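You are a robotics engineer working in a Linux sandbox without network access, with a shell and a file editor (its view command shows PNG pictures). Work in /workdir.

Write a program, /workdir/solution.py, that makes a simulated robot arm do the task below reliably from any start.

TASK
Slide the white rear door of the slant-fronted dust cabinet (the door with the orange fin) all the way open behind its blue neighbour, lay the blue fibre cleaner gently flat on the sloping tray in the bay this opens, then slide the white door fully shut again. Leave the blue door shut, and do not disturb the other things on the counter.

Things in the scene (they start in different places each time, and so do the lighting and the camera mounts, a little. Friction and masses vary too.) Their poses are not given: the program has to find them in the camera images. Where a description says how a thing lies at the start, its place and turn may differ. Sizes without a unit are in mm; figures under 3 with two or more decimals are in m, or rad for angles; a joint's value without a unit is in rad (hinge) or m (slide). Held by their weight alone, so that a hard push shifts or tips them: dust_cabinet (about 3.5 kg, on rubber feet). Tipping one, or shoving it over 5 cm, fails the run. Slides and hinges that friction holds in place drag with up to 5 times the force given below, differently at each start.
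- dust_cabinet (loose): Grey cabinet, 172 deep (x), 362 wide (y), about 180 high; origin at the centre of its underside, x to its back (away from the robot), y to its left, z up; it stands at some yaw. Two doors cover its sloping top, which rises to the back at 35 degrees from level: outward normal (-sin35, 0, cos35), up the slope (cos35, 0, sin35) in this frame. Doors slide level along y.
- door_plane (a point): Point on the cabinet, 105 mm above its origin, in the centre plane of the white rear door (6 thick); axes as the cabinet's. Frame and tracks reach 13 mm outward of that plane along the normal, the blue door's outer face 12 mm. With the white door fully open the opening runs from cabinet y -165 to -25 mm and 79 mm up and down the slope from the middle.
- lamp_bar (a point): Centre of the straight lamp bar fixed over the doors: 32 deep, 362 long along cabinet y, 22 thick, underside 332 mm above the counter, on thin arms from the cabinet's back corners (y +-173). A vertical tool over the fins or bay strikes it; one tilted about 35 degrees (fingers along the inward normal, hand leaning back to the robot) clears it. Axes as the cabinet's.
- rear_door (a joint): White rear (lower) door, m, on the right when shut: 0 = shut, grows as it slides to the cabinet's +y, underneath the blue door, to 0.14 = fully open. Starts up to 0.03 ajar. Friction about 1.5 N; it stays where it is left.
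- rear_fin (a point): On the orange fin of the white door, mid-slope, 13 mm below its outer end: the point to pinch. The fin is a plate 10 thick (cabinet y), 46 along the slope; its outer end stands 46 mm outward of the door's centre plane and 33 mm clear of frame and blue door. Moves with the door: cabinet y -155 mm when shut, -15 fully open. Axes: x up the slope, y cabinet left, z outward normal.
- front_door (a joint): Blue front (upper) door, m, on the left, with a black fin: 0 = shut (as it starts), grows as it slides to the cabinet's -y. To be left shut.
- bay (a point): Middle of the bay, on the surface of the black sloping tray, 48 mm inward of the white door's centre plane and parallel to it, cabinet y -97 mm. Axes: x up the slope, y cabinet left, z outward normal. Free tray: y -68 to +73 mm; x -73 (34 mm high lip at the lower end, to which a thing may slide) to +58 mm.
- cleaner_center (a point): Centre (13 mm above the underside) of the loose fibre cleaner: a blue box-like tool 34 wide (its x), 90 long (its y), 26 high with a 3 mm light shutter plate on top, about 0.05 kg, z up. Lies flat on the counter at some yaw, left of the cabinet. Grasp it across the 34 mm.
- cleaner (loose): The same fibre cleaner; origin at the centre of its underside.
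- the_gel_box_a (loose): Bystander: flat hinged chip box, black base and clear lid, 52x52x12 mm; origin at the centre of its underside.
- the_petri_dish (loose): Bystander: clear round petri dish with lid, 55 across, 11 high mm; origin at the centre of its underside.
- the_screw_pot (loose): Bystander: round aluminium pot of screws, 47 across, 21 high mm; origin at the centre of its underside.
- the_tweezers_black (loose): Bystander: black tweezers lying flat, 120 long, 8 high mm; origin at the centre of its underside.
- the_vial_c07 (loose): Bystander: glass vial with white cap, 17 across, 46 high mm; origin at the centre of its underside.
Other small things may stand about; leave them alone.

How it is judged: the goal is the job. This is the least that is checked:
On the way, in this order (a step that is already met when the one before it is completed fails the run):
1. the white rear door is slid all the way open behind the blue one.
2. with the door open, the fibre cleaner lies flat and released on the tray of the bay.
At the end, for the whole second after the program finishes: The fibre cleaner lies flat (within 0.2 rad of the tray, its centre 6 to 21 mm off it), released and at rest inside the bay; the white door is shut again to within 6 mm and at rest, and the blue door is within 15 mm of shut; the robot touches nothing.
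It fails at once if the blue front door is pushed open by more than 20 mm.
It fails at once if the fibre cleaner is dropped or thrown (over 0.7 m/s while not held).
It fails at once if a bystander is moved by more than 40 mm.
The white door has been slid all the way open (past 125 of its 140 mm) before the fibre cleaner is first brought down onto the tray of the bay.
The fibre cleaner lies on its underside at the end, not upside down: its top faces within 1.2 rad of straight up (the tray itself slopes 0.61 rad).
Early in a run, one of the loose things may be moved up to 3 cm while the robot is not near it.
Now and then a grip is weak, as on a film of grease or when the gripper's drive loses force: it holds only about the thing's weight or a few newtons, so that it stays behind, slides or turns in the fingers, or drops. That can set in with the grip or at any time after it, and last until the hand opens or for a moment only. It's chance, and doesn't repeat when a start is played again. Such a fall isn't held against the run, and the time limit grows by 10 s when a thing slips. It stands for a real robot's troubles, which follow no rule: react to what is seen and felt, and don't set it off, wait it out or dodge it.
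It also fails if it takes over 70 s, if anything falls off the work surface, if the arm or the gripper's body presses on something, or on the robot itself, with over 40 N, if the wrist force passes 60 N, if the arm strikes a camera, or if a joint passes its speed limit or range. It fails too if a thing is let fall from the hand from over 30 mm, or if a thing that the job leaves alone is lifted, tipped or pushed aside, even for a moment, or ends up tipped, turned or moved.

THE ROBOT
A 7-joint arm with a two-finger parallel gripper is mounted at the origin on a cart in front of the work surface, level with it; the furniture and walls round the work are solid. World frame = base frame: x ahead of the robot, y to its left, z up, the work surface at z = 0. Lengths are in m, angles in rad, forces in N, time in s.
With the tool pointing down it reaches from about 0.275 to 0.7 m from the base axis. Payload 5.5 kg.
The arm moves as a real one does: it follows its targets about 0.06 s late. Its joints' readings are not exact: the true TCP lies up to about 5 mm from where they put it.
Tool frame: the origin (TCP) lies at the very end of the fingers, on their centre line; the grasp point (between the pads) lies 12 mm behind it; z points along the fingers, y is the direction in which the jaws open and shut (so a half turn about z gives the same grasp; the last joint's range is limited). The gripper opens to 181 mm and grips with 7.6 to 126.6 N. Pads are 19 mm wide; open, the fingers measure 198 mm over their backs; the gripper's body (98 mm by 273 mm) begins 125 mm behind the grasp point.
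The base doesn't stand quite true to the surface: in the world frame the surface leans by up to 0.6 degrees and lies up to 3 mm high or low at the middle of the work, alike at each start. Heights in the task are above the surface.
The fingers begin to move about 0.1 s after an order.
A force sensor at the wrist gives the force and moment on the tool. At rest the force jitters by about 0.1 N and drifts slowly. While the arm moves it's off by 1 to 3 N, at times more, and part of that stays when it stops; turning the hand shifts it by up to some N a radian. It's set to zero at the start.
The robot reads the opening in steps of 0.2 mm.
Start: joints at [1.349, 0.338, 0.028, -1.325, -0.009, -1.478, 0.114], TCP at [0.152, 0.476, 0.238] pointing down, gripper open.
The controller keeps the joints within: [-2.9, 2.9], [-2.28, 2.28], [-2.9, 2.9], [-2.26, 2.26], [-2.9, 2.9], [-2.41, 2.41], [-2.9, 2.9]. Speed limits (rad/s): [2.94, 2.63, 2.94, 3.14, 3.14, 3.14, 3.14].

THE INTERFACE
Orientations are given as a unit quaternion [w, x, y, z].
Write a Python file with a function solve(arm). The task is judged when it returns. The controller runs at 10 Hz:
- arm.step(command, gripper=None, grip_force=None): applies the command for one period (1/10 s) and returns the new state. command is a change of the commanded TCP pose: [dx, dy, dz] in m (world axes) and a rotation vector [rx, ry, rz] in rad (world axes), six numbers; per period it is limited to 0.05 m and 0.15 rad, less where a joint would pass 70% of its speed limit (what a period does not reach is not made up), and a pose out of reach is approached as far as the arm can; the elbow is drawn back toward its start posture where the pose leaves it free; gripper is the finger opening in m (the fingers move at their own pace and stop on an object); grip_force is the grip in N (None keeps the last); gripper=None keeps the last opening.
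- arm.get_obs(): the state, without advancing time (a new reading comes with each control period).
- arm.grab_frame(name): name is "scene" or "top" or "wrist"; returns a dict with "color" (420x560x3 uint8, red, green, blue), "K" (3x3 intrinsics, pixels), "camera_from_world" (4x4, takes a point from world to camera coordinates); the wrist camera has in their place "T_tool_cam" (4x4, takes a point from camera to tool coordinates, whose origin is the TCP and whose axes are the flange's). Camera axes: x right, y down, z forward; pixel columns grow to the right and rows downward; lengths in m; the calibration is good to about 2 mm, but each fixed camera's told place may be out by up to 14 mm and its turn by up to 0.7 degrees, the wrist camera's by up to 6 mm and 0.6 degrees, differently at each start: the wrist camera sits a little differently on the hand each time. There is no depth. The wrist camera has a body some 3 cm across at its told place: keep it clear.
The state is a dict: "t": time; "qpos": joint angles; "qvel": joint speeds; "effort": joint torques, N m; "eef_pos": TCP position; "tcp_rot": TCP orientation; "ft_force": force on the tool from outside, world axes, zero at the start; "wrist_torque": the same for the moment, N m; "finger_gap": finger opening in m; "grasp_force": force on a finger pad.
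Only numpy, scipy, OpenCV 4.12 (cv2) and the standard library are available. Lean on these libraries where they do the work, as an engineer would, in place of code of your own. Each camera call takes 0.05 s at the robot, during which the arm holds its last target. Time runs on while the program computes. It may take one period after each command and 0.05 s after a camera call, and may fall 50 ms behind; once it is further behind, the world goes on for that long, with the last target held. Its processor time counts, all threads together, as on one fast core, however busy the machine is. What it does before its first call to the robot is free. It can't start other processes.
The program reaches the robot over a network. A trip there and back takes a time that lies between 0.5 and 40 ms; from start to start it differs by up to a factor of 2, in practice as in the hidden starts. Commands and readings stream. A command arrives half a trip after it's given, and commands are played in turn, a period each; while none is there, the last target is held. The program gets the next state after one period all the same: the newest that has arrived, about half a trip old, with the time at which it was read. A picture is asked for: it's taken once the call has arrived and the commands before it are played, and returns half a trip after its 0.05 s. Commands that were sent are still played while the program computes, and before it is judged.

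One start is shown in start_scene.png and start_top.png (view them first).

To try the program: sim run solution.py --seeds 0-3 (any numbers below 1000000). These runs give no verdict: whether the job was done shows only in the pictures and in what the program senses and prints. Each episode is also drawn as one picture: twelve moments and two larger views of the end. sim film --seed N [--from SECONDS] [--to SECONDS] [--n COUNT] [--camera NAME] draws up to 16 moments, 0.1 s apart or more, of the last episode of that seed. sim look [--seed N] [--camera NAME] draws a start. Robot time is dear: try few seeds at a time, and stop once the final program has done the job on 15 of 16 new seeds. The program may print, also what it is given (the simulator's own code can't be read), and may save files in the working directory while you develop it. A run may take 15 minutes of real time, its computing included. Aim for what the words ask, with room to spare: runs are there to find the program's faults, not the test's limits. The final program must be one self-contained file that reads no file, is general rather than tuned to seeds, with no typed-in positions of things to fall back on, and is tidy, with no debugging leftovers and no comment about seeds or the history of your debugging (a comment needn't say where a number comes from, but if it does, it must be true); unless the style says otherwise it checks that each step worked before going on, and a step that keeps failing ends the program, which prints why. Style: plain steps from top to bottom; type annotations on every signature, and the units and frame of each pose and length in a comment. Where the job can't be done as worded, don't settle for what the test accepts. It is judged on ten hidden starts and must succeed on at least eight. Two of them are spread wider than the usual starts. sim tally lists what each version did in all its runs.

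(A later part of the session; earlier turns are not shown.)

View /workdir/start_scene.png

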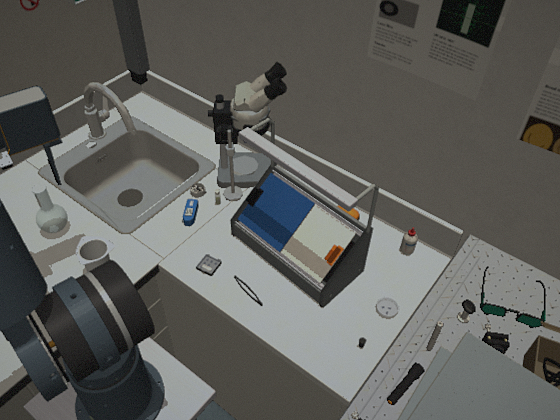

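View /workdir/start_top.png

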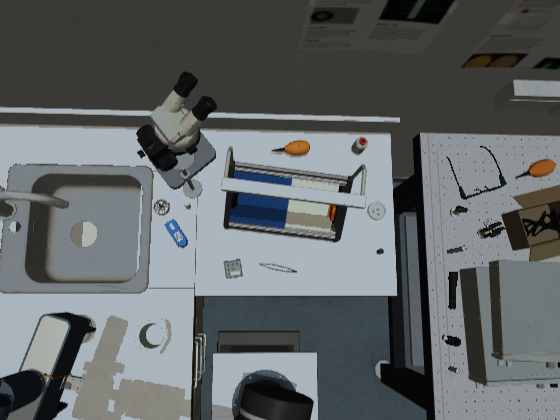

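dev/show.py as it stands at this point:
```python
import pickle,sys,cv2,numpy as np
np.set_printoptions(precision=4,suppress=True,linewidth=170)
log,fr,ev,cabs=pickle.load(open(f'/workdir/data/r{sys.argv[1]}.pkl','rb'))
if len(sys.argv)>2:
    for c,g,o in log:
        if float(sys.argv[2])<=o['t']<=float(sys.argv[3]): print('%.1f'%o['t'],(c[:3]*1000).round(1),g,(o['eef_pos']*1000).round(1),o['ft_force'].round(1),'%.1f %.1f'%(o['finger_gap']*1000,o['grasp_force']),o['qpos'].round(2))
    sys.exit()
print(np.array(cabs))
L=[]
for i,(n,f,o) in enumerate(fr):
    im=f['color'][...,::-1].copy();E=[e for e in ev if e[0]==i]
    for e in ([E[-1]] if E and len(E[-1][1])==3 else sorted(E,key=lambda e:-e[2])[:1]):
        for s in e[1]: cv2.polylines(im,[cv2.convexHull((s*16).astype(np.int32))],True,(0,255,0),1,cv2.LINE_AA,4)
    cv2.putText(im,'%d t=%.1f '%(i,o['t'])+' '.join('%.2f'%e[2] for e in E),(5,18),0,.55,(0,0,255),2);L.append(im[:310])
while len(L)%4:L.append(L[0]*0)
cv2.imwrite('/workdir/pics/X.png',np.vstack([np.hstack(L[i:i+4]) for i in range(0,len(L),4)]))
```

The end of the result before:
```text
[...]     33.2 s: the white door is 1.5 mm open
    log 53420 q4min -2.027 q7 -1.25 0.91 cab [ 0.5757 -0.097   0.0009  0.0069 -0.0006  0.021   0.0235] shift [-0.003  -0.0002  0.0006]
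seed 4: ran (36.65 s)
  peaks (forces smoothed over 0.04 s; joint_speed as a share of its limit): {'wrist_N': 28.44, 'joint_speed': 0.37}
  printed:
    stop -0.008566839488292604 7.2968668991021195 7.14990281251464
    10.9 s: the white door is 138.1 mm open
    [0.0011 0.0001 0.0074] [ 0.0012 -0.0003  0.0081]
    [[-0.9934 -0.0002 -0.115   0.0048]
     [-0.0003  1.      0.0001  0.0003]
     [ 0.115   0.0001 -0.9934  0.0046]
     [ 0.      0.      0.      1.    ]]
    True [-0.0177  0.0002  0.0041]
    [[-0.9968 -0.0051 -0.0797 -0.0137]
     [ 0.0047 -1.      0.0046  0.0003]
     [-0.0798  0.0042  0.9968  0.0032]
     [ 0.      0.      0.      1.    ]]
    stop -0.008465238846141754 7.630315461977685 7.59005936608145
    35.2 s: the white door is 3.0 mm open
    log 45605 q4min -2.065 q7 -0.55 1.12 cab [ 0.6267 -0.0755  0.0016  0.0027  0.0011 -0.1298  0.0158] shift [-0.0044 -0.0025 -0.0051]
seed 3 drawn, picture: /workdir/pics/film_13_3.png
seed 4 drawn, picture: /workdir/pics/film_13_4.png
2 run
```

```bash
cd /workdir; python3 dev/show.py 53420 5.2 9.3;echo; python3 dev/show.py 53420 22.5 26.5; echo;python3 dev/show.py 45605 5.2 10; echo; python3 dev/show.py 45605 29.5 34.5; python3 dev/show.py 45605
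```

View /workdir/pics/X.png

```text
5.3 [ 2.4  0.2 -3.7] None [ 558.9 -228.8  129.4] [ 0.5 -0.6 -0.5] 36.1 0.0 [-0.36  0.34 -0.2  -1.8   0.62 -0.64 -0.99]
5.4 [ 0.9  0.1 -1.4] None [ 560.9 -228.5  126.4] [ 0.3 -0.3 -0.5] 36.1 0.0 [-0.37  0.34 -0.19 -1.8   0.62 -0.63 -0.99]
5.5 [0. 0. 0.] None [ 561.8 -228.1  125.6] [ 0.2 -0.4  0.1] 36.1 0.0 [-0.37  0.34 -0.19 -1.8   0.62 -0.62 -0.99]
5.6 [0. 0. 0.] None [ 562.  -227.5  124.8] [ 0.5 -0.2 -0.3] 36.1 0.0 [-0.38  0.34 -0.18 -1.8   0.62 -0.62 -0.99]
5.7 [0. 0. 0.] 0.0 [ 561.5 -227.7  124.1] [ 0.  -0.4 -0.5] 36.1 0.0 [-0.38  0.34 -0.18 -1.8   0.61 -0.62 -0.99]
5.8 [0. 0. 0.] None [ 561.5 -228.   124.8] [ 0.3 -0.2 -0.1] 25.7 0.0 [-0.38  0.34 -0.17 -1.81  0.61 -0.62 -0.99]
5.9 [0. 0. 0.] None [ 561.7 -228.4  125.8] [  4.2  -0.8 -12.1] 9.9 10.0 [-0.39  0.33 -0.17 -1.81  0.6  -0.62 -0.98]
6.0 [0. 0. 0.] None [ 561.4 -228.4  125.8] [  4.9  -2.9 -13.6] 9.9 10.0 [-0.39  0.33 -0.16 -1.81  0.6  -0.62 -0.98]
6.1 [ 0.1  2.  -0.5] None [ 561.5 -228.3  125.7] [ 0.7 -5.3 -8.5] 9.9 10.0 [-0.39  0.33 -0.16 -1.81  0.6  -0.62 -0.98]
6.2 [-0.1  4.  -0.3] None [ 561.3 -228.   125.7] [ 6.3 -5.6 -9.7] 9.9 10.0 [-0.39  0.33 -0.15 -1.82  0.59 -0.61 -0.97]
6.3 [ 0.1  6.  -0.3] None [ 561.  -225.   125.7] [ 5.2 -5.  -6.6] 9.9 10.0 [-0.39  0.32 -0.15 -1.83  0.59 -0.6  -0.96]
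6.4 [ 0.   8.  -0.2] None [ 561.1 -219.   125.7] [-0.1 -5.3  0.2] 9.9 10.0 [-0.37  0.31 -0.15 -1.84  0.58 -0.59 -0.94]
6.5 [-0.2  9.   0.1] None [ 561.1 -210.4  125.7] [-5.8 -6.2  6.2] 9.9 10.0 [-0.35  0.3  -0.15 -1.85  0.57 -0.58 -0.92]
6.6 [-0.4  9.   0.4] None [ 561.  -200.   125.7] [-10.1  -5.6   7.2] 9.9 10.0 [-0.33  0.29 -0.15 -1.87  0.56 -0.56 -0.9 ]
6.7 [-0.6  9.   0.4] None [ 560.9 -189.2  125.8] [-11.9  -4.9   5.5] 9.9 10.0 [-0.3   0.28 -0.15 -1.88  0.55 -0.55 -0.87]
6.8 [-0.7  9.   0.3] None [ 560.6 -178.8  125.9] [-7.4 -4.7  0.5] 9.9 10.0 [-0.28  0.27 -0.15 -1.9   0.54 -0.54 -0.84]
6.9 [-0.5  9.   0.1] None [ 560.3 -169.5  126.1] [ 1.1 -4.7 -9.8] 9.9 10.0 [-0.25  0.26 -0.16 -1.91  0.53 -0.52 -0.81]
7.0 [-0.2  9.  -0.3] None [ 560.2 -160.3  126.1] [ 1.3 -4.7 -7.5] 9.9 10.0 [-0.22  0.26 -0.16 -1.93  0.52 -0.51 -0.78]
7.1 [-0.1  8.9 -0.2] None [ 560.1 -151.5  126.1] [-3.1 -5.5  1. ] 9.9 10.0 [-0.19  0.25 -0.16 -1.94  0.5  -0.5  -0.75]
7.2 [-0.2  6.7  0.1] None [ 560.  -143.1  126.2] [-2.1 -5.  -0.4] 9.9 10.0 [-0.17  0.24 -0.17 -1.95  0.49 -0.48 -0.72]
7.3 [-0.1  5.2  0. ] None [ 559.9 -136.3  126.3] [ 1.6 -4.7 -5.3] 9.9 10.0 [-0.14  0.24 -0.17 -1.96  0.48 -0.47 -0.7 ]
7.4 [-0.   3.9 -0.1] None [ 559.7 -131.9  126.3] [ 4.9 -4.8 -7.6] 9.9 10.0 [-0.13  0.23 -0.17 -1.97  0.47 -0.47 -0.68]
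7.5 [ 0.1  3.1 -0.3] None [ 559.8 -128.6  126.2] [-0.9 -4.9  1. ] 9.9 10.0 [-0.11  0.23 -0.18 -1.97  0.46 -0.46 -0.66]
7.6 [-0.1  2.5  0. ] None [ 559.8 -126.   126.2] [-2.5 -5.3  5.2] 9.9 10.0 [-0.1   0.23 -0.18 -1.97  0.45 -0.46 -0.65]
7.7 [-0.2  2.   0.2] None [ 559.7 -123.8  126.3] [ 1.7 -5.1 -0.1] 9.9 10.0 [-0.1   0.23 -0.18 -1.98  0.45 -0.45 -0.64]
7.8 [-0.   1.5  0. ] None [ 559.6 -121.8  126.4] [ 6.3 -4.8 -6. ] 9.9 10.0 [-0.09  0.23 -0.18 -1.98  0.44 -0.45 -0.63]
7.9 [ 0.2  1.2 -0.3] None [ 559.6 -120.3  126.3] [ 3.8 -4.8 -1.9] 9.9 10.0 [-0.09  0.23 -0.18 -1.98  0.44 -0.45 -0.62]
8.0 [ 0.   1.  -0.1] None [ 559.6 -119.7  126.3] [ 0.7 -5.1  3.4] 9.9 10.0 [-0.08  0.23 -0.18 -1.98  0.44 -0.44 -0.62]
8.1 [-0.   1.   0.1] None [ 559.6 -118.9  126.3] [ 2.5 -5.2  3. ] 9.9 10.0 [-0.08  0.22 -0.18 -1.99  0.43 -0.44 -0.61]
8.2 [0.1 1.  0.1] None [ 559.6 -117.8  126.3] [ 4.1 -5.  -0.3] 9.9 10.0 [-0.08  0.22 -0.18 -1.99  0.43 -0.44 -0.61]
8.3 [0.1 1.  0. ] None [ 559.5 -116.8  126.3] [ 3.6 -4.7 -0.1] 9.9 10.0 [-0.07  0.22 -0.18 -1.99  0.43 -0.44 -0.6 ]
8.4 [0. 1. 0.] None [ 559.5 -115.8  126.3] [ 3.7 -5.1  0.4] 9.9 10.0 [-0.07  0.22 -0.18 -1.99  0.43 -0.44 -0.6 ]
8.5 [0. 1. 0.] None [ 559.5 -114.8  126.3] [ 3.6 -5.  -0.1] 9.9 10.0 [-0.07  0.22 -0.18 -1.99  0.42 -0.44 -0.59]
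8.6 [0. 1. 0.] None [ 559.5 -113.8  126.4] [ 3.7 -4.9 -0.5] 9.9 10.0 [-0.06  0.22 -0.18 -1.99  0.42 -0.44 -0.59]
8.7 [0. 1. 0.] None [ 559.5 -112.7  126.4] [ 3.  -4.6  0.2] 9.9 10.0 [-0.06  0.22 -0.18 -1.99  0.42 -0.43 -0.58]
8.8 [0. 1. 0.] None [ 559.5 -111.7  126.4] [ 2.  -4.7  1.1] 9.9 10.0 [-0.06  0.22 -0.18 -1.99  0.41 -0.43 -0.58]
8.9 [-0.  1.  0.] None [ 559.5 -111.3  126.4] [  0.9 -15.2  -2. ] 9.9 10.0 [-0.05  0.22 -0.18 -2.    0.41 -0.43 -0.57]
9.0 [ 0. -1. -0.] None [ 559.5 -111.1  126.4] [  3.3 -12.1  -3.8] 9.9 10.0 [-0.05  0.22 -0.18 -2.    0.41 -0.43 -0.57]
9.1 [0. 0. 0.] 0.036 [ 559.5 -111.1  126.4] [  3.2 -12.2  -4.1] 9.9 10.0 [-0.05  0.22 -0.18 -2.    0.41 -0.43 -0.57]
9.2 [0. 0. 0.] None [ 559.4 -110.9  126.4] [-0.1 -0.5 -0.1] 20.3 0.0 [-0.05  0.22 -0.18 -2.    0.41 -0.43 -0.57]
9.3 [0. 0. 0.] None [ 559.4 -111.   126.4] [-0.2 -0.3 -0.2] 33.8 0.0 [-0.05  0.22 -0.18 -2.    0.41 -0.43 -0.57]

22.6 [ 4.2  0.1 -5.9] None [ 551.1 -192.3  104.3] [-0.  -0.1 -0.5] 33.8 20.0 [-0.49  0.26 -0.02 -2.01  0.76 -0.45 -1.15]
22.7 [ 4.3  0.1 -6.2] None [ 556.7 -192.7   99.1] [ 0.  -0.4  0.2] 33.8 20.0 [-0.5   0.28 -0.01 -2.    0.77 -0.44 -1.16]
22.8 [ 4.3  0.1 -6.2] None [ 561.5 -193.7   93.5] [ 0.2  0.2 -0.7] 33.8 20.0 [-0.5   0.29  0.   -2.    0.79 -0.42 -1.18]
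22.9 [ 4.2  0.1 -5.9] None [ 565.9 -194.2   87.5] [-0.4 -0.1 -0.7] 33.8 20.0 [-0.51  0.31  0.01 -1.99  0.8  -0.41 -1.19]
23.0 [ 3.8  0.1 -5.4] None [ 570.  -194.3   81.8] [ 0.3 -0.5 -1. ] 33.8 20.0 [-0.51  0.33  0.02 -1.99  0.81 -0.4  -1.2 ]
23.1 [ 3.3  0.1 -4.7] None [ 573.7 -194.3   76.7] [-0.2 -0.  -1.2] 33.8 20.0 [-0.51  0.34  0.03 -1.99  0.83 -0.38 -1.22]
23.2 [ 2.6  0.1 -3.6] None [ 576.8 -194.2   72.4] [ 0.3  0.  -0.9] 33.8 20.0 [-0.52  0.35  0.04 -1.99  0.84 -0.37 -1.23]
23.3 [ 1.7  0.1 -2.4] None [ 579.1 -194.2   69.2] [ 0.3 -0.2 -1.1] 33.8 20.0 [-0.52  0.36  0.04 -1.98  0.84 -0.37 -1.23]
23.4 [ 0.6  0.  -0.8] None [ 580.4 -194.1   67.3] [ 0.3 -0.4 -1. ] 33.8 20.0 [-0.52  0.36  0.05 -1.98  0.85 -0.36 -1.24]
23.5 [0. 0. 0.] 0.0 [ 580.9 -194.2   67. ] [ 0.  -0.3 -0.7] 33.8 8.0 [-0.52  0.37  0.05 -1.98  0.85 -0.36 -1.24]
23.6 [0. 0. 0.] None [ 581.  -194.2   67.1] [-0.  -0.2 -1. ] 33.8 8.0 [-0.52  0.37  0.05 -1.98  0.85 -0.36 -1.24]
23.7 [0. 0. 0.] None [ 581.1 -194.2   67.2] [-0.1 -0.3 -0.9] 33.8 8.0 [-0.52  0.37  0.05 -1.98  0.85 -0.36 -1.24]
23.8 [0. 0. 0.] None [ 581.3 -194.2   67.3] [-0.2 -0.1 -0.9] 33.8 8.0 [-0.52  0.37  0.05 -1.98  0.85 -0.36 -1.24]
23.9 [ 0.6  0.  -0.8] None [ 581.5 -194.2   67.5] [ 0.1  0.2 -0.7] 33.8 8.0 [-0.52  0.37  0.05 -1.98  0.85 -0.36 -1.24]
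24.0 [ 0.6  0.  -0.8] None [ 582.  -194.4   67.3] [-0.2 -0.3 -0.5] 33.8 8.0 [-0.52  0.37  0.05 -1.98  0.85 -0.36 -1.24]
24.1 [ 0.6  0.  -0.8] None [ 582.2 -194.9   66.1] [ 0.1 -0.1 -0.9] 33.8 8.0 [-0.52  0.37  0.05 -1.98  0.85 -0.36 -1.24]
24.2 [ 0.6  0.  -0.8] None [ 582.3 -195.3   64.8] [-0.2 -0.1 -0.8] 33.8 8.0 [-0.52  0.37  0.05 -1.98  0.86 -0.36 -1.25]
24.3 [ 0.6  0.  -0.8] None [ 582.5 -195.7   63.7] [-0.4 -0.  -0.7] 33.8 8.0 [-0.52  0.38  0.05 -1.98  0.86 -0.36 -1.25]
24.4 [ 0.6  0.  -0.8] None [ 583.3 -195.2   63. ] [ 0.  -0.1 -0.8] 33.8 8.0 [-0.52  0.38  0.05 -1.98  0.86 -0.35 -1.25]
24.5 [ 0.6  0.  -0.8] None [ 584.3 -194.4   62.2] [-10.2  -2.   11.1] 34.1 8.0 [-0.52  0.38  0.05 -1.98  0.86 -0.35 -1.25]
24.6 [0. 0. 0.] 0.05 [ 584.8 -194.4   61.7] [-9.1 -1.6 11.8] 34.1 8.0 [-0.52  0.38  0.05 -1.98  0.86 -0.35 -1.25]
24.7 [0. 0. 0.] None [ 585.  -194.3   61.7] [ 0.2 -0.4  0.1] 44.0 0.0 [-0.52  0.38  0.05 -1.98  0.86 -0.35 -1.25]
24.8 [0. 0. 0.] None [ 585.  -194.3   61.7] [-0.3 -0.5 -0.1] 49.2 0.0 [-0.52  0.38  0.05 -1.98  0.86 -0.35 -1.25]
25.0 [-1.4 -0.   2. ] None [ 585.  -194.2   61.7] [ 0.  -0.2 -0.2] 49.9 0.0 [-0.52  0.38  0.05 -1.98  0.86 -0.35 -1.25]
25.1 [-3.9 -0.1  5.6] None [ 584.5 -192.8   62.5] [ 0.6  0.7 -2. ] 49.9 0.0 [-0.52  0.38  0.05 -1.98  0.86 -0.36 -1.25]
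25.2 [-5.9 -0.2  8.4] None [ 581.1 -193.4   69.6] [ 0.8  0.4 -1.8] 49.9 0.0 [-0.51  0.36  0.04 -1.98  0.85 -0.37 -1.23]
25.3 [-7.2 -0.2 10.3] None [ 575.4 -196.6   82.1] [ 0.8 -0.6  0.7] 49.9 0.0 [-0.51  0.34  0.02 -1.98  0.83 -0.39 -1.21]
25.4 [-8.1 -0.2 11.5] None [ 566.2 -196.7   93.9] [-0.5  0.1  0.1] 49.9 0.0 [-0.49  0.3  -0.01 -1.99  0.8  -0.42 -1.19]
25.5 [-8.4 -0.3 11.9] None [ 557.1 -196.   105.7] [ 0.1 -0.3 -0.1] 49.9 0.0 [-0.48  0.27 -0.03 -1.99  0.78 -0.45 -1.17]
25.6 [-8.1 -0.2 11.5] None [ 548.8 -196.1  117.7] [ 0.5 -0.7  0.5] 49.9 0.0 [-0.47  0.24 -0.05 -1.99  0.75 -0.48 -1.14]
25.7 [-7.2 -0.2 10.3] None [ 540.7 -196.3  128.8] [-0.4 -0.   0.1] 49.9 0.0 [-0.47  0.21 -0.07 -2.    0.72 -0.5  -1.12]
25.8 [-5.9 -0.2  8.4] None [ 533.5 -196.4  138.2] [ 0.1 -0.5  0.4] 49.9 0.0 [-0.46  0.19 -0.08 -2.    0.7  -0.53 -1.09]
25.9 [-3.9 -0.1  5.6] None [ 528.  -196.5  145.4] [-0.  -0.5  0.5] 49.9 0.0 [-0.46  0.17 -0.09 -2.    0.68 -0.55 -1.08]
26.0 [-1.4 -0.   2. ] None [ 524.6 -196.5  149.6] [-0.4 -0.2  0. ] 49.9 0.0 [-0.45  0.16 -0.1  -2.    0.67 -0.56 -1.07]
26.1 [0. 0. 0.] None [ 523.5 -196.2  150.2] [-0.3  0.2 -0.7] 49.9 0.0 [-0.45  0.15 -0.1  -2.    0.67 -0.56 -1.07]
26.2 [0. 0. 0.] None [ 523.5 -196.2  150.2] [ 0.2 -0.1 -0.3] 49.9 0.0 [-0.45  0.15 -0.1  -2.    0.67 -0.56 -1.07]
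26.3 [0. 0. 0.] None [ 523.5 -196.2  150.2] [ 0.   0.  -0.2] 49.9 0.0 [-0.45  0.15 -0.1  -2.    0.67 -0.56 -1.07]
26.5 [0. 0. 0.] 0.036 [ 523.6 -196.1  150.2] [-0.  -0.1 -0.3] 49.9 0.0 [-0.45  0.15 -0.1  -2.    0.67 -0.56 -1.07]

5.2 [ 2.3 -0.3 -3.7] None [ 589.4 -211.5  130.5] [ 0.6  0.4 -0.6] 36.1 0.0 [-0.19  0.34 -0.21 -1.83  0.41 -0.49 -0.55]
5.3 [ 0.9 -0.1 -1.4] None [ 591.3 -211.6  127.6] [ 0.1  0.3 -0.7] 36.1 0.0 [-0.19  0.34 -0.2  -1.83  0.41 -0.48 -0.55]
5.5 [0. 0. 0.] None [ 592.  -211.4  126.8] [ 0.1  0.7 -0.5] 36.1 0.0 [-0.2   0.34 -0.19 -1.83  0.41 -0.48 -0.55]
5.5 [0. 0. 0.] None [ 591.9 -210.9  126.2] [ 0.1  0.5 -0.1] 36.1 0.0 [-0.2   0.34 -0.19 -1.83  0.41 -0.48 -0.55]
5.7 [0. 0. 0.] 0.0 [ 591.8 -210.6  125.5] [ 0.3  0.7 -0.3] 36.1 0.0 [-0.2   0.34 -0.19 -1.83  0.41 -0.48 -0.55]
5.8 [0. 0. 0.] None [ 591.7 -210.8  125.4] [ 0.2  0.6 -0.3] 25.7 0.0 [-0.2   0.34 -0.18 -1.83  0.41 -0.48 -0.55]
5.8 [0. 0. 0.] None [ 591.7 -211.3  126.2] [  5.2  -1.5 -13.8] 9.9 10.1 [-0.21  0.34 -0.18 -1.83  0.4  -0.48 -0.55]
6.0 [0. 0. 0.] None [ 591.2 -211.1  126.2] [  4.   -2.4 -15. ] 9.9 10.0 [-0.21  0.34 -0.18 -1.84  0.4  -0.48 -0.54]
6.0 [ 0.4  2.  -0.5] None [ 591.1 -211.   126.2] [  2.7  -0.6 -14.7] 9.9 10.0 [-0.21  0.34 -0.18 -1.84  0.4  -0.48 -0.54]
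6.2 [ 0.6  4.  -0.5] None [ 591.3 -210.9  126.2] [ -3.9  -8.2 -10.5] 9.9 10.0 [-0.21  0.34 -0.18 -1.84  0.39 -0.47 -0.53]
6.2 [ 0.6  6.  -0.4] None [ 592.3 -206.   126. ] [-18.6  -5.7  11. ] 9.9 10.0 [-0.19  0.33 -0.18 -1.85  0.38 -0.47 -0.51]
6.3 [0.5 8.  0.2] None [ 593.9 -197.9  126. ] [-17.   -5.5   8.4] 9.9 10.0 [-0.17  0.33 -0.18 -1.85  0.37 -0.46 -0.49]
6.5 [0.6 9.  0.2] None [ 594.8 -189.2  126.3] [ -0.8  -7.2 -10.4] 9.9 10.0 [-0.14  0.33 -0.19 -1.86  0.36 -0.45 -0.46]
6.5 [ 1.2  8.9 -0.4] None [ 595.9 -179.6  126.4] [  2.4  -7.  -10.6] 9.9 10.0 [-0.11  0.32 -0.2  -1.87  0.35 -0.44 -0.43]
6.7 [ 1.3  8.9 -0.4] None [ 597.3 -170.5  126.3] [-6.7 -6.3  2.2] 9.9 10.0 [-0.08  0.32 -0.21 -1.88  0.33 -0.43 -0.39]
6.8 [1.  9.  0.1] None [ 598.6 -161.8  126.3] [-9.4 -5.8  6.7] 9.9 10.0 [-0.04  0.32 -0.22 -1.88  0.32 -0.42 -0.36]
6.8 [0.8 9.  0.3] None [ 599.7 -152.9  126.5] [-1.  -6.8 -3.9] 9.9 10.0 [-0.01  0.32 -0.23 -1.89  0.3  -0.41 -0.32]
7.0 [ 1.2  8.9 -0.1] None [ 600.5 -143.3  126.7] [  4.   -6.7 -13.4] 9.9 10.0 [ 0.03  0.32 -0.25 -1.89  0.29 -0.4  -0.29]
7.0 [ 1.3  8.9 -0.4] None [ 601.  -133.7  126.8] [  0.5  -6.7 -18.9] 10.1 10.0 [ 0.06  0.32 -0.26 -1.9   0.27 -0.4  -0.25]
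7.2 [ 1.   8.4 -0.6] None [ 602.  -124.7  127.5] [ -1.1  -7.  -18.5] 10.1 10.0 [ 0.1   0.32 -0.27 -1.9   0.26 -0.39 -0.22]
7.2 [ 0.7  6.3 -0.7] None [ 603.2 -116.7  127.4] [ -3.9  -5.8 -10.8] 10.1 10.0 [ 0.13  0.33 -0.28 -1.91  0.24 -0.38 -0.19]
7.3 [ 0.5  4.8 -0.4] None [ 604.2 -111.   127.3] [-12.2  -4.9   3.6] 10.1 10.1 [ 0.15  0.33 -0.29 -1.91  0.23 -0.38 -0.16]
7.5 [0.  3.8 0.2] None [ 604.7 -106.8  127.3] [-9.8 -5.4  1.4] 10.1 10.0 [ 0.17  0.33 -0.3  -1.91  0.23 -0.37 -0.15]
7.5 [0.  3.  0.1] None [ 605.1 -103.2  127.5] [  1.3  -6.7 -11.6] 10.1 10.0 [ 0.19  0.33 -0.31 -1.91  0.22 -0.37 -0.13]
7.7 [ 0.4  2.2 -0.5] None [ 605.5 -100.3  127.5] [  1.8  -6.3 -11.1] 10.1 10.0 [ 0.2   0.33 -0.31 -1.92  0.21 -0.37 -0.12]
7.8 [ 0.4  1.7 -0.4] None [605.9 -98.4 127.4] [-8.9 -5.2  4.8] 10.1 10.1 [ 0.2   0.33 -0.31 -1.92  0.21 -0.37 -0.11]
7.8 [-0.1  1.4  0.2] None [606.2 -97.2 127.3] [-10.7  -5.1   8.2] 10.1 10.1 [ 0.21  0.33 -0.31 -1.92  0.2  -0.36 -0.1 ]
8.0 [-0.2  1.2  0.4] None [606.2 -96.  127.4] [-4.5 -5.4  1.8] 10.1 10.0 [ 0.21  0.33 -0.31 -1.92  0.2  -0.36 -0.1 ]
8.1 [0.  1.  0.1] None [606.3 -94.8 127.4] [ 0.2 -6.5 -2.8] 10.1 10.0 [ 0.22  0.33 -0.32 -1.92  0.2  -0.36 -0.09]
8.2 [ 0.2  1.  -0. ] None [606.5 -93.7 127.5] [ 0.4 -6.9 -3.4] 10.1 10.0 [ 0.22  0.33 -0.32 -1.92  0.19 -0.36 -0.08]
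8.2 [ 0.2  1.  -0.1] None [606.6 -92.7 127.5] [ 0.5 -6.4 -3.4] 10.1 10.0 [ 0.22  0.33 -0.32 -1.92  0.19 -0.36 -0.08]
8.3 [ 0.2  1.  -0.1] None [606.8 -91.7 127.5] [ 0.3 -6.4 -4.4] 10.1 10.0 [ 0.23  0.33 -0.32 -1.92  0.19 -0.36 -0.07]
8.4 [ 0.2  1.  -0.1] None [606.9 -90.7 127.5] [ 0.4 -6.5 -5.5] 10.1 10.0 [ 0.23  0.33 -0.32 -1.92  0.18 -0.36 -0.07]
8.6 [ 0.2  1.  -0.2] None [607.1 -89.7 127.5] [ 0.6 -6.7 -6.5] 10.1 10.0 [ 0.23  0.33 -0.32 -1.92  0.18 -0.36 -0.06]
8.7 [ 0.2  1.  -0.2] None [607.2 -88.6 127.5] [-0.8 -6.7 -4. ] 10.1 10.0 [ 0.23  0.33 -0.32 -1.92  0.18 -0.36 -0.06]
8.8 [ 0.1  1.  -0.1] None [607.5 -87.8 127.4] [-6.6 -5.9  4.2] 10.1 10.1 [ 0.24  0.33 -0.32 -1.92  0.18 -0.36 -0.05]
8.8 [-0.1  1.   0.2] None [607.6 -86.9 127.4] [-4.9 -6.2  2.1] 10.1 10.0 [ 0.24  0.34 -0.32 -1.92  0.17 -0.36 -0.05]
8.9 [0.  1.  0.1] None [607.6 -85.8 127.5] [ 0.1 -6.8 -3.4] 10.1 10.0 [ 0.24  0.34 -0.32 -1.92  0.17 -0.36 -0.04]
9.1 [ 0.2  1.  -0.1] None [607.8 -84.7 127.6] [ 2.4 -7.  -7.7] 10.1 10.0 [ 0.25  0.34 -0.32 -1.92  0.17 -0.35 -0.04]
9.2 [ 0.3  1.  -0.3] None [608.  -83.6 127.5] [-0.3 -6.4 -2.7] 10.1 10.0 [ 0.25  0.34 -0.32 -1.93  0.16 -0.35 -0.03]
9.2 [ 0.2  1.  -0. ] None [608.2 -82.8 127.4] [-7.3 -5.7  6.9] 10.1 10.1 [ 0.25  0.34 -0.32 -1.93  0.16 -0.35 -0.03]
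9.3 [-0.1  1.   0.3] None [608.3 -81.9 127.5] [-3.8 -6.3  2.1] 10.1 10.0 [ 0.26  0.34 -0.32 -1.93  0.16 -0.35 -0.02]
9.4 [0.1 1.  0.1] None [608.3 -80.8 127.6] [ 2.9 -7.1 -6.5] 10.1 10.0 [ 0.26  0.34 -0.32 -1.93  0.16 -0.35 -0.02]
9.6 [-0.1 -1.  -0. ] None [608.4 -80.  127.6] [ 5.4 -4.9 -7.9] 10.1 10.0 [ 0.26  0.34 -0.32 -1.93  0.15 -0.35 -0.01]
9.7 [0. 0. 0.] 0.036 [608.4 -80.1 127.6] [ 5.2 -3.5 -5.9] 10.1 10.0 [ 0.26  0.34 -0.32 -1.93  0.15 -0.35 -0.01]
9.8 [0. 0. 0.] None [608.2 -80.3 127.5] [0.1 0.4 0.1] 20.5 0.0 [ 0.26  0.34 -0.32 -1.93  0.15 -0.35 -0.01]
9.8 [0. 0. 0.] None [607.8 -80.6 127.2] [0.3 0.4 0.1] 33.8 0.0 [ 0.26  0.34 -0.32 -1.93  0.15 -0.35 -0.01]
9.9 [0. 0. 0.] None [607.2 -81.5 126.4] [ 0.1  0.1 -0.2] 35.8 0.0 [ 0.26  0.34 -0.32 -1.93  0.15 -0.35 -0.01]

29.5 [ 2.6 -0.6 -3.7] None [605.8 -82.2 130.5] [ 0.5  0.4 -0.4] 36.1 0.0 [ 0.25  0.32 -0.3  -1.94  0.07 -0.36  0.07]
29.6 [ 1.  -0.2 -1.4] None [608.  -82.5 127.5] [ 0.6  0.4 -0.9] 36.1 0.0 [ 0.25  0.33 -0.29 -1.93  0.08 -0.36  0.07]
29.7 [0. 0. 0.] None [608.7 -82.5 127. ] [-0.   0.4 -0. ] 36.1 0.0 [ 0.25  0.33 -0.29 -1.93  0.08 -0.36  0.07]
29.8 [0. 0. 0.] None [608.7 -82.5 127. ] [-0.   0.2 -0.2] 36.1 0.0 [ 0.25  0.33 -0.29 -1.93  0.08 -0.36  0.07]
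29.9 [0. 0. 0.] 0.0 [608.7 -82.4 127. ] [ 0.1  0.3 -0.3] 36.1 0.0 [ 0.25  0.33 -0.29 -1.93  0.08 -0.36  0.07]
30.0 [0. 0. 0.] None [608.7 -82.4 127. ] [ 0.   0.2 -0.4] 25.7 0.0 [ 0.25  0.33 -0.29 -1.93  0.08 -0.36  0.07]
30.1 [0. 0. 0.] None [608.7 -82.3 126.9] [0.3 3.4 0.5] 9.9 10.1 [ 0.25  0.33 -0.29 -1.93  0.08 -0.36  0.07]
30.2 [0. 0. 0.] None [608.7 -82.2 126.9] [0.6 2.9 0.8] 9.9 10.0 [ 0.25  0.33 -0.29 -1.93  0.08 -0.36  0.07]
30.3 [-0.3 -2.  -0. ] None [608.7 -82.3 126.9] [0.7 5.7 2. ] 9.9 10.0 [ 0.24  0.33 -0.29 -1.93  0.08 -0.36  0.06]
30.4 [-0.6 -4.   0. ] None [608.5 -84.2 126.9] [-6.   9.1  2.1] 9.9 10.0 [ 0.24  0.33 -0.29 -1.93  0.09 -0.36  0.05]
30.5 [-1.1 -5.9  0.1] None [608.4 -88.2 127. ] [-7.6  9.5 -9.4] 9.9 10.0 [ 0.22  0.33 -0.28 -1.93  0.09 -0.36  0.04]
30.6 [-1.5 -7.9 -0.3] None [608.3 -94.2 127.3] [  0.5   8.9 -19.7] 9.9 10.0 [ 0.19  0.32 -0.27 -1.93  0.1  -0.36  0.01]
30.7 [-1.4 -8.9 -0.7] None [ 607.8 -102.4  127.5] [  0.9   8.5 -19.3] 9.9 10.0 [ 0.16  0.32 -0.25 -1.93  0.12 -0.36 -0.02]
30.8 [-1.4 -8.9 -0.7] None [ 607.  -111.8  127.4] [ -1.5   8.7 -12.2] 9.9 10.0 [ 0.12  0.31 -0.23 -1.93  0.13 -0.36 -0.06]
30.9 [-1.4 -8.9 -0.5] None [ 605.8 -121.4  127.2] [-7.1  8.7  2.8] 9.9 10.0 [ 0.08  0.31 -0.21 -1.93  0.15 -0.36 -0.1 ]
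31.0 [-1.5 -8.9  0.1] None [ 604.4 -130.8  127.1] [-2.1  8.8  5.8] 9.9 10.0 [ 0.04  0.3  -0.2  -1.93  0.16 -0.37 -0.13]
31.1 [-1.4 -8.9  0.2] None [ 603.  -139.8  127.1] [11.   6.9 -2.1] 9.9 10.0 [-0.    0.3  -0.18 -1.93  0.18 -0.37 -0.17]
31.2 [-0.9 -9.  -0.1] None [ 601.7 -148.4  127. ] [11.   6.5 -4.4] 9.9 10.0 [-0.04  0.3  -0.16 -1.93  0.2  -0.38 -0.21]
31.3 [-0.8 -9.  -0.2] None [ 600.6 -157.5  126.8] [1.1 8.  8.3] 9.9 10.0 [-0.07  0.3  -0.15 -1.92  0.21 -0.38 -0.24]
31.4 [-1.3 -8.9  0.3] None [ 599.3 -166.9  126.8] [-1.8  8.2 10.1] 9.9 10.0 [-0.11  0.3  -0.13 -1.92  0.23 -0.39 -0.28]
31.5 [-1.4 -8.9  0.4] None [ 597.9 -175.8  126.8] [ 7.7  6.7 -1.2] 9.9 10.0 [-0.15  0.3  -0.12 -1.91  0.24 -0.4  -0.31]
31.6 [-0.9 -7.9 -0.1] None [ 596.5 -184.1  126.8] [ 8.9  6.4 -9.5] 9.9 10.0 [-0.18  0.3  -0.11 -1.91  0.26 -0.41 -0.35]
31.7 [-0.6 -6.1 -0.4] None [ 595.  -191.2  126.9] [  6.1   7.1 -15.1] 9.9 10.0 [-0.21  0.3  -0.1  -1.9   0.27 -0.42 -0.38]
31.8 [-0.5 -4.7 -0.5] None [ 593.6 -196.8  126.9] [  4.5   6.9 -19.4] 9.9 10.0 [-0.23  0.3  -0.09 -1.9   0.28 -0.42 -0.4 ]
31.9 [-0.5 -3.6 -0.6] None [ 592.7 -201.   126.8] [  0.5   7.5 -15.1] 9.9 10.0 [-0.24  0.3  -0.08 -1.9   0.29 -0.43 -0.41]
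32.0 [-0.4 -2.8 -0.6] None [ 592.3 -204.7  126.6] [-8.6  8.8 -1.2] 9.9 10.0 [-0.26  0.3  -0.08 -1.89  0.3  -0.43 -0.43]
32.1 [-0.7 -2.  -0.1] None [ 592.  -207.8  126.6] [-10.9   9.2   2.5] 9.9 10.0 [-0.27  0.3  -0.08 -1.89  0.3  -0.43 -0.44]
32.2 [-0.7 -1.5  0.1] None [ 591.6 -209.6  126.7] [-3.1  8.1 -5.7] 9.9 10.0 [-0.27  0.3  -0.08 -1.89  0.31 -0.43 -0.45]
32.3 [-0.4 -1.2 -0.2] None [ 591.3 -210.6  126.7] [  2.4   7.8 -12. ] 9.9 10.0 [-0.28  0.3  -0.08 -1.89  0.31 -0.43 -0.45]
32.4 [-0.1 -1.  -0.5] None [ 591.2 -211.5  126.7] [-1.2  8.2 -6.2] 9.9 10.0 [-0.28  0.3  -0.08 -1.89  0.32 -0.44 -0.46]
32.5 [-0.2 -1.  -0.2] None [ 591.2 -212.9  126.5] [-8.2  8.6  4.6] 9.9 10.0 [-0.28  0.3  -0.08 -1.89  0.32 -0.44 -0.46]
32.6 [-0.5 -0.9  0.2] None [ 590.9 -214.1  126.6] [-3.8  8.2 -0.2] 9.9 10.0 [-0.29  0.3  -0.08 -1.89  0.32 -0.44 -0.47]
32.7 [-0.3 -1.  -0. ] None [ 590.7 -215.   126.7] [  4.4   7.4 -10.1] 9.9 10.0 [-0.29  0.3  -0.08 -1.88  0.32 -0.44 -0.47]
32.8 [ 0.  -1.  -0.4] None [ 590.7 -215.6  126.6] [-0.3  8.  -4.2] 9.9 10.0 [-0.29  0.3  -0.08 -1.88  0.33 -0.44 -0.48]
32.9 [-0.2 -1.  -0.1] None [ 590.6 -216.9  126.5] [-7.6  8.1  5.8] 9.9 10.0 [-0.29  0.3  -0.07 -1.88  0.33 -0.44 -0.48]
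33.0 [-0.5 -0.9  0.3] None [ 590.4 -218.1  126.6] [-2.1  7.7 -0.2] 9.9 10.0 [-0.3   0.3  -0.07 -1.88  0.33 -0.44 -0.49]
33.1 [-0.2 -1.  -0. ] None [ 590.1 -219.   126.7] [  5.9   6.7 -11.4] 9.9 10.0 [-0.3   0.3  -0.07 -1.88  0.33 -0.44 -0.49]
33.2 [ 0.1 -1.  -0.4] None [ 590.1 -219.7  126.6] [-1.3  8.1 -0.9] 9.9 10.0 [-0.3   0.3  -0.07 -1.88  0.33 -0.44 -0.49]
33.3 [-0.2 -1.  -0. ] None [ 590.  -221.   126.5] [-7.6  8.8  8.1] 9.9 10.0 [-0.31  0.31 -0.07 -1.88  0.34 -0.44 -0.5 ]
33.4 [-0.5 -0.9  0.4] None [ 589.7 -222.3  126.5] [-1.2  7.8 -0.2] 9.9 10.0 [-0.31  0.31 -0.07 -1.88  0.34 -0.44 -0.5 ]
33.5 [-0.2 -1.  -0. ] None [ 589.5 -223.   126.7] [  6.2   6.9 -11. ] 9.9 10.0 [-0.31  0.31 -0.07 -1.88  0.34 -0.45 -0.51]
33.6 [ 0.1 -1.  -0.4] None [ 589.5 -223.6  126.5] [-0.7  7.9 -0.8] 9.9 10.0 [-0.31  0.31 -0.07 -1.87  0.34 -0.45 -0.51]
33.7 [-0.2 -1.  -0. ] None [ 589.5 -225.   126.4] [-7.   8.7  7.9] 9.9 10.0 [-0.32  0.31 -0.07 -1.87  0.34 -0.45 -0.51]
33.8 [-0.4 -0.9  0.4] None [ 589.2 -226.3  126.5] [-0.4  8.  -0.4] 9.9 10.0 [-0.32  0.31 -0.07 -1.87  0.35 -0.45 -0.52]
33.9 [0.1 1.  0. ] None [ 589.  -226.8  126.6] [ 4.2  5.9 -8. ] 9.9 10.0 [-0.32  0.31 -0.07 -1.87  0.35 -0.45 -0.52]
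34.0 [0. 0. 0.] 0.036 [ 589.  -226.8  126.6] [ 4.1  5.9 -7.9] 9.9 10.0 [-0.32  0.31 -0.07 -1.87  0.35 -0.45 -0.52]
34.1 [0. 0. 0.] None [ 589.  -227.   126.7] [ 0.   0.3 -0.3] 20.3 0.0 [-0.32  0.31 -0.07 -1.87  0.35 -0.45 -0.52]
34.2 [0. 0. 0.] None [ 588.7 -226.8  125.9] [ 0.5  0.3 -0. ] 33.8 0.0 [-0.32  0.31 -0.07 -1.87  0.35 -0.45 -0.52]
34.3 [0. 0. 0.] None [ 587.8 -226.1  124.3] [ 0.1  0.4 -0.4] 35.8 0.0 [-0.32  0.31 -0.07 -1.87  0.35 -0.45 -0.52]
34.4 [-2.4  0.3  3.4] None [ 587.1 -225.2  123.6] [ 0.7  0.3 -0.8] 36.1 0.0 [-0.32  0.31 -0.07 -1.87  0.35 -0.46 -0.52]
[[ 3.1917  0.6267 -0.0755  0.0016  0.0027  0.0011 -0.1298  0.0158]
 [ 4.55    0.6242 -0.076   0.0015  0.0027  0.0011 -0.1271  0.0154]
 [10.9167  0.6255 -0.0653  0.0012  0.0027  0.0011 -0.1341  0.1381]
 [28.8417  0.626  -0.066   0.0012  0.0027  0.0012 -0.1385  0.1377]
 [35.2083  0.6223 -0.0781  0.0011  0.0027  0.0012 -0.1348  0.003 ]]
```

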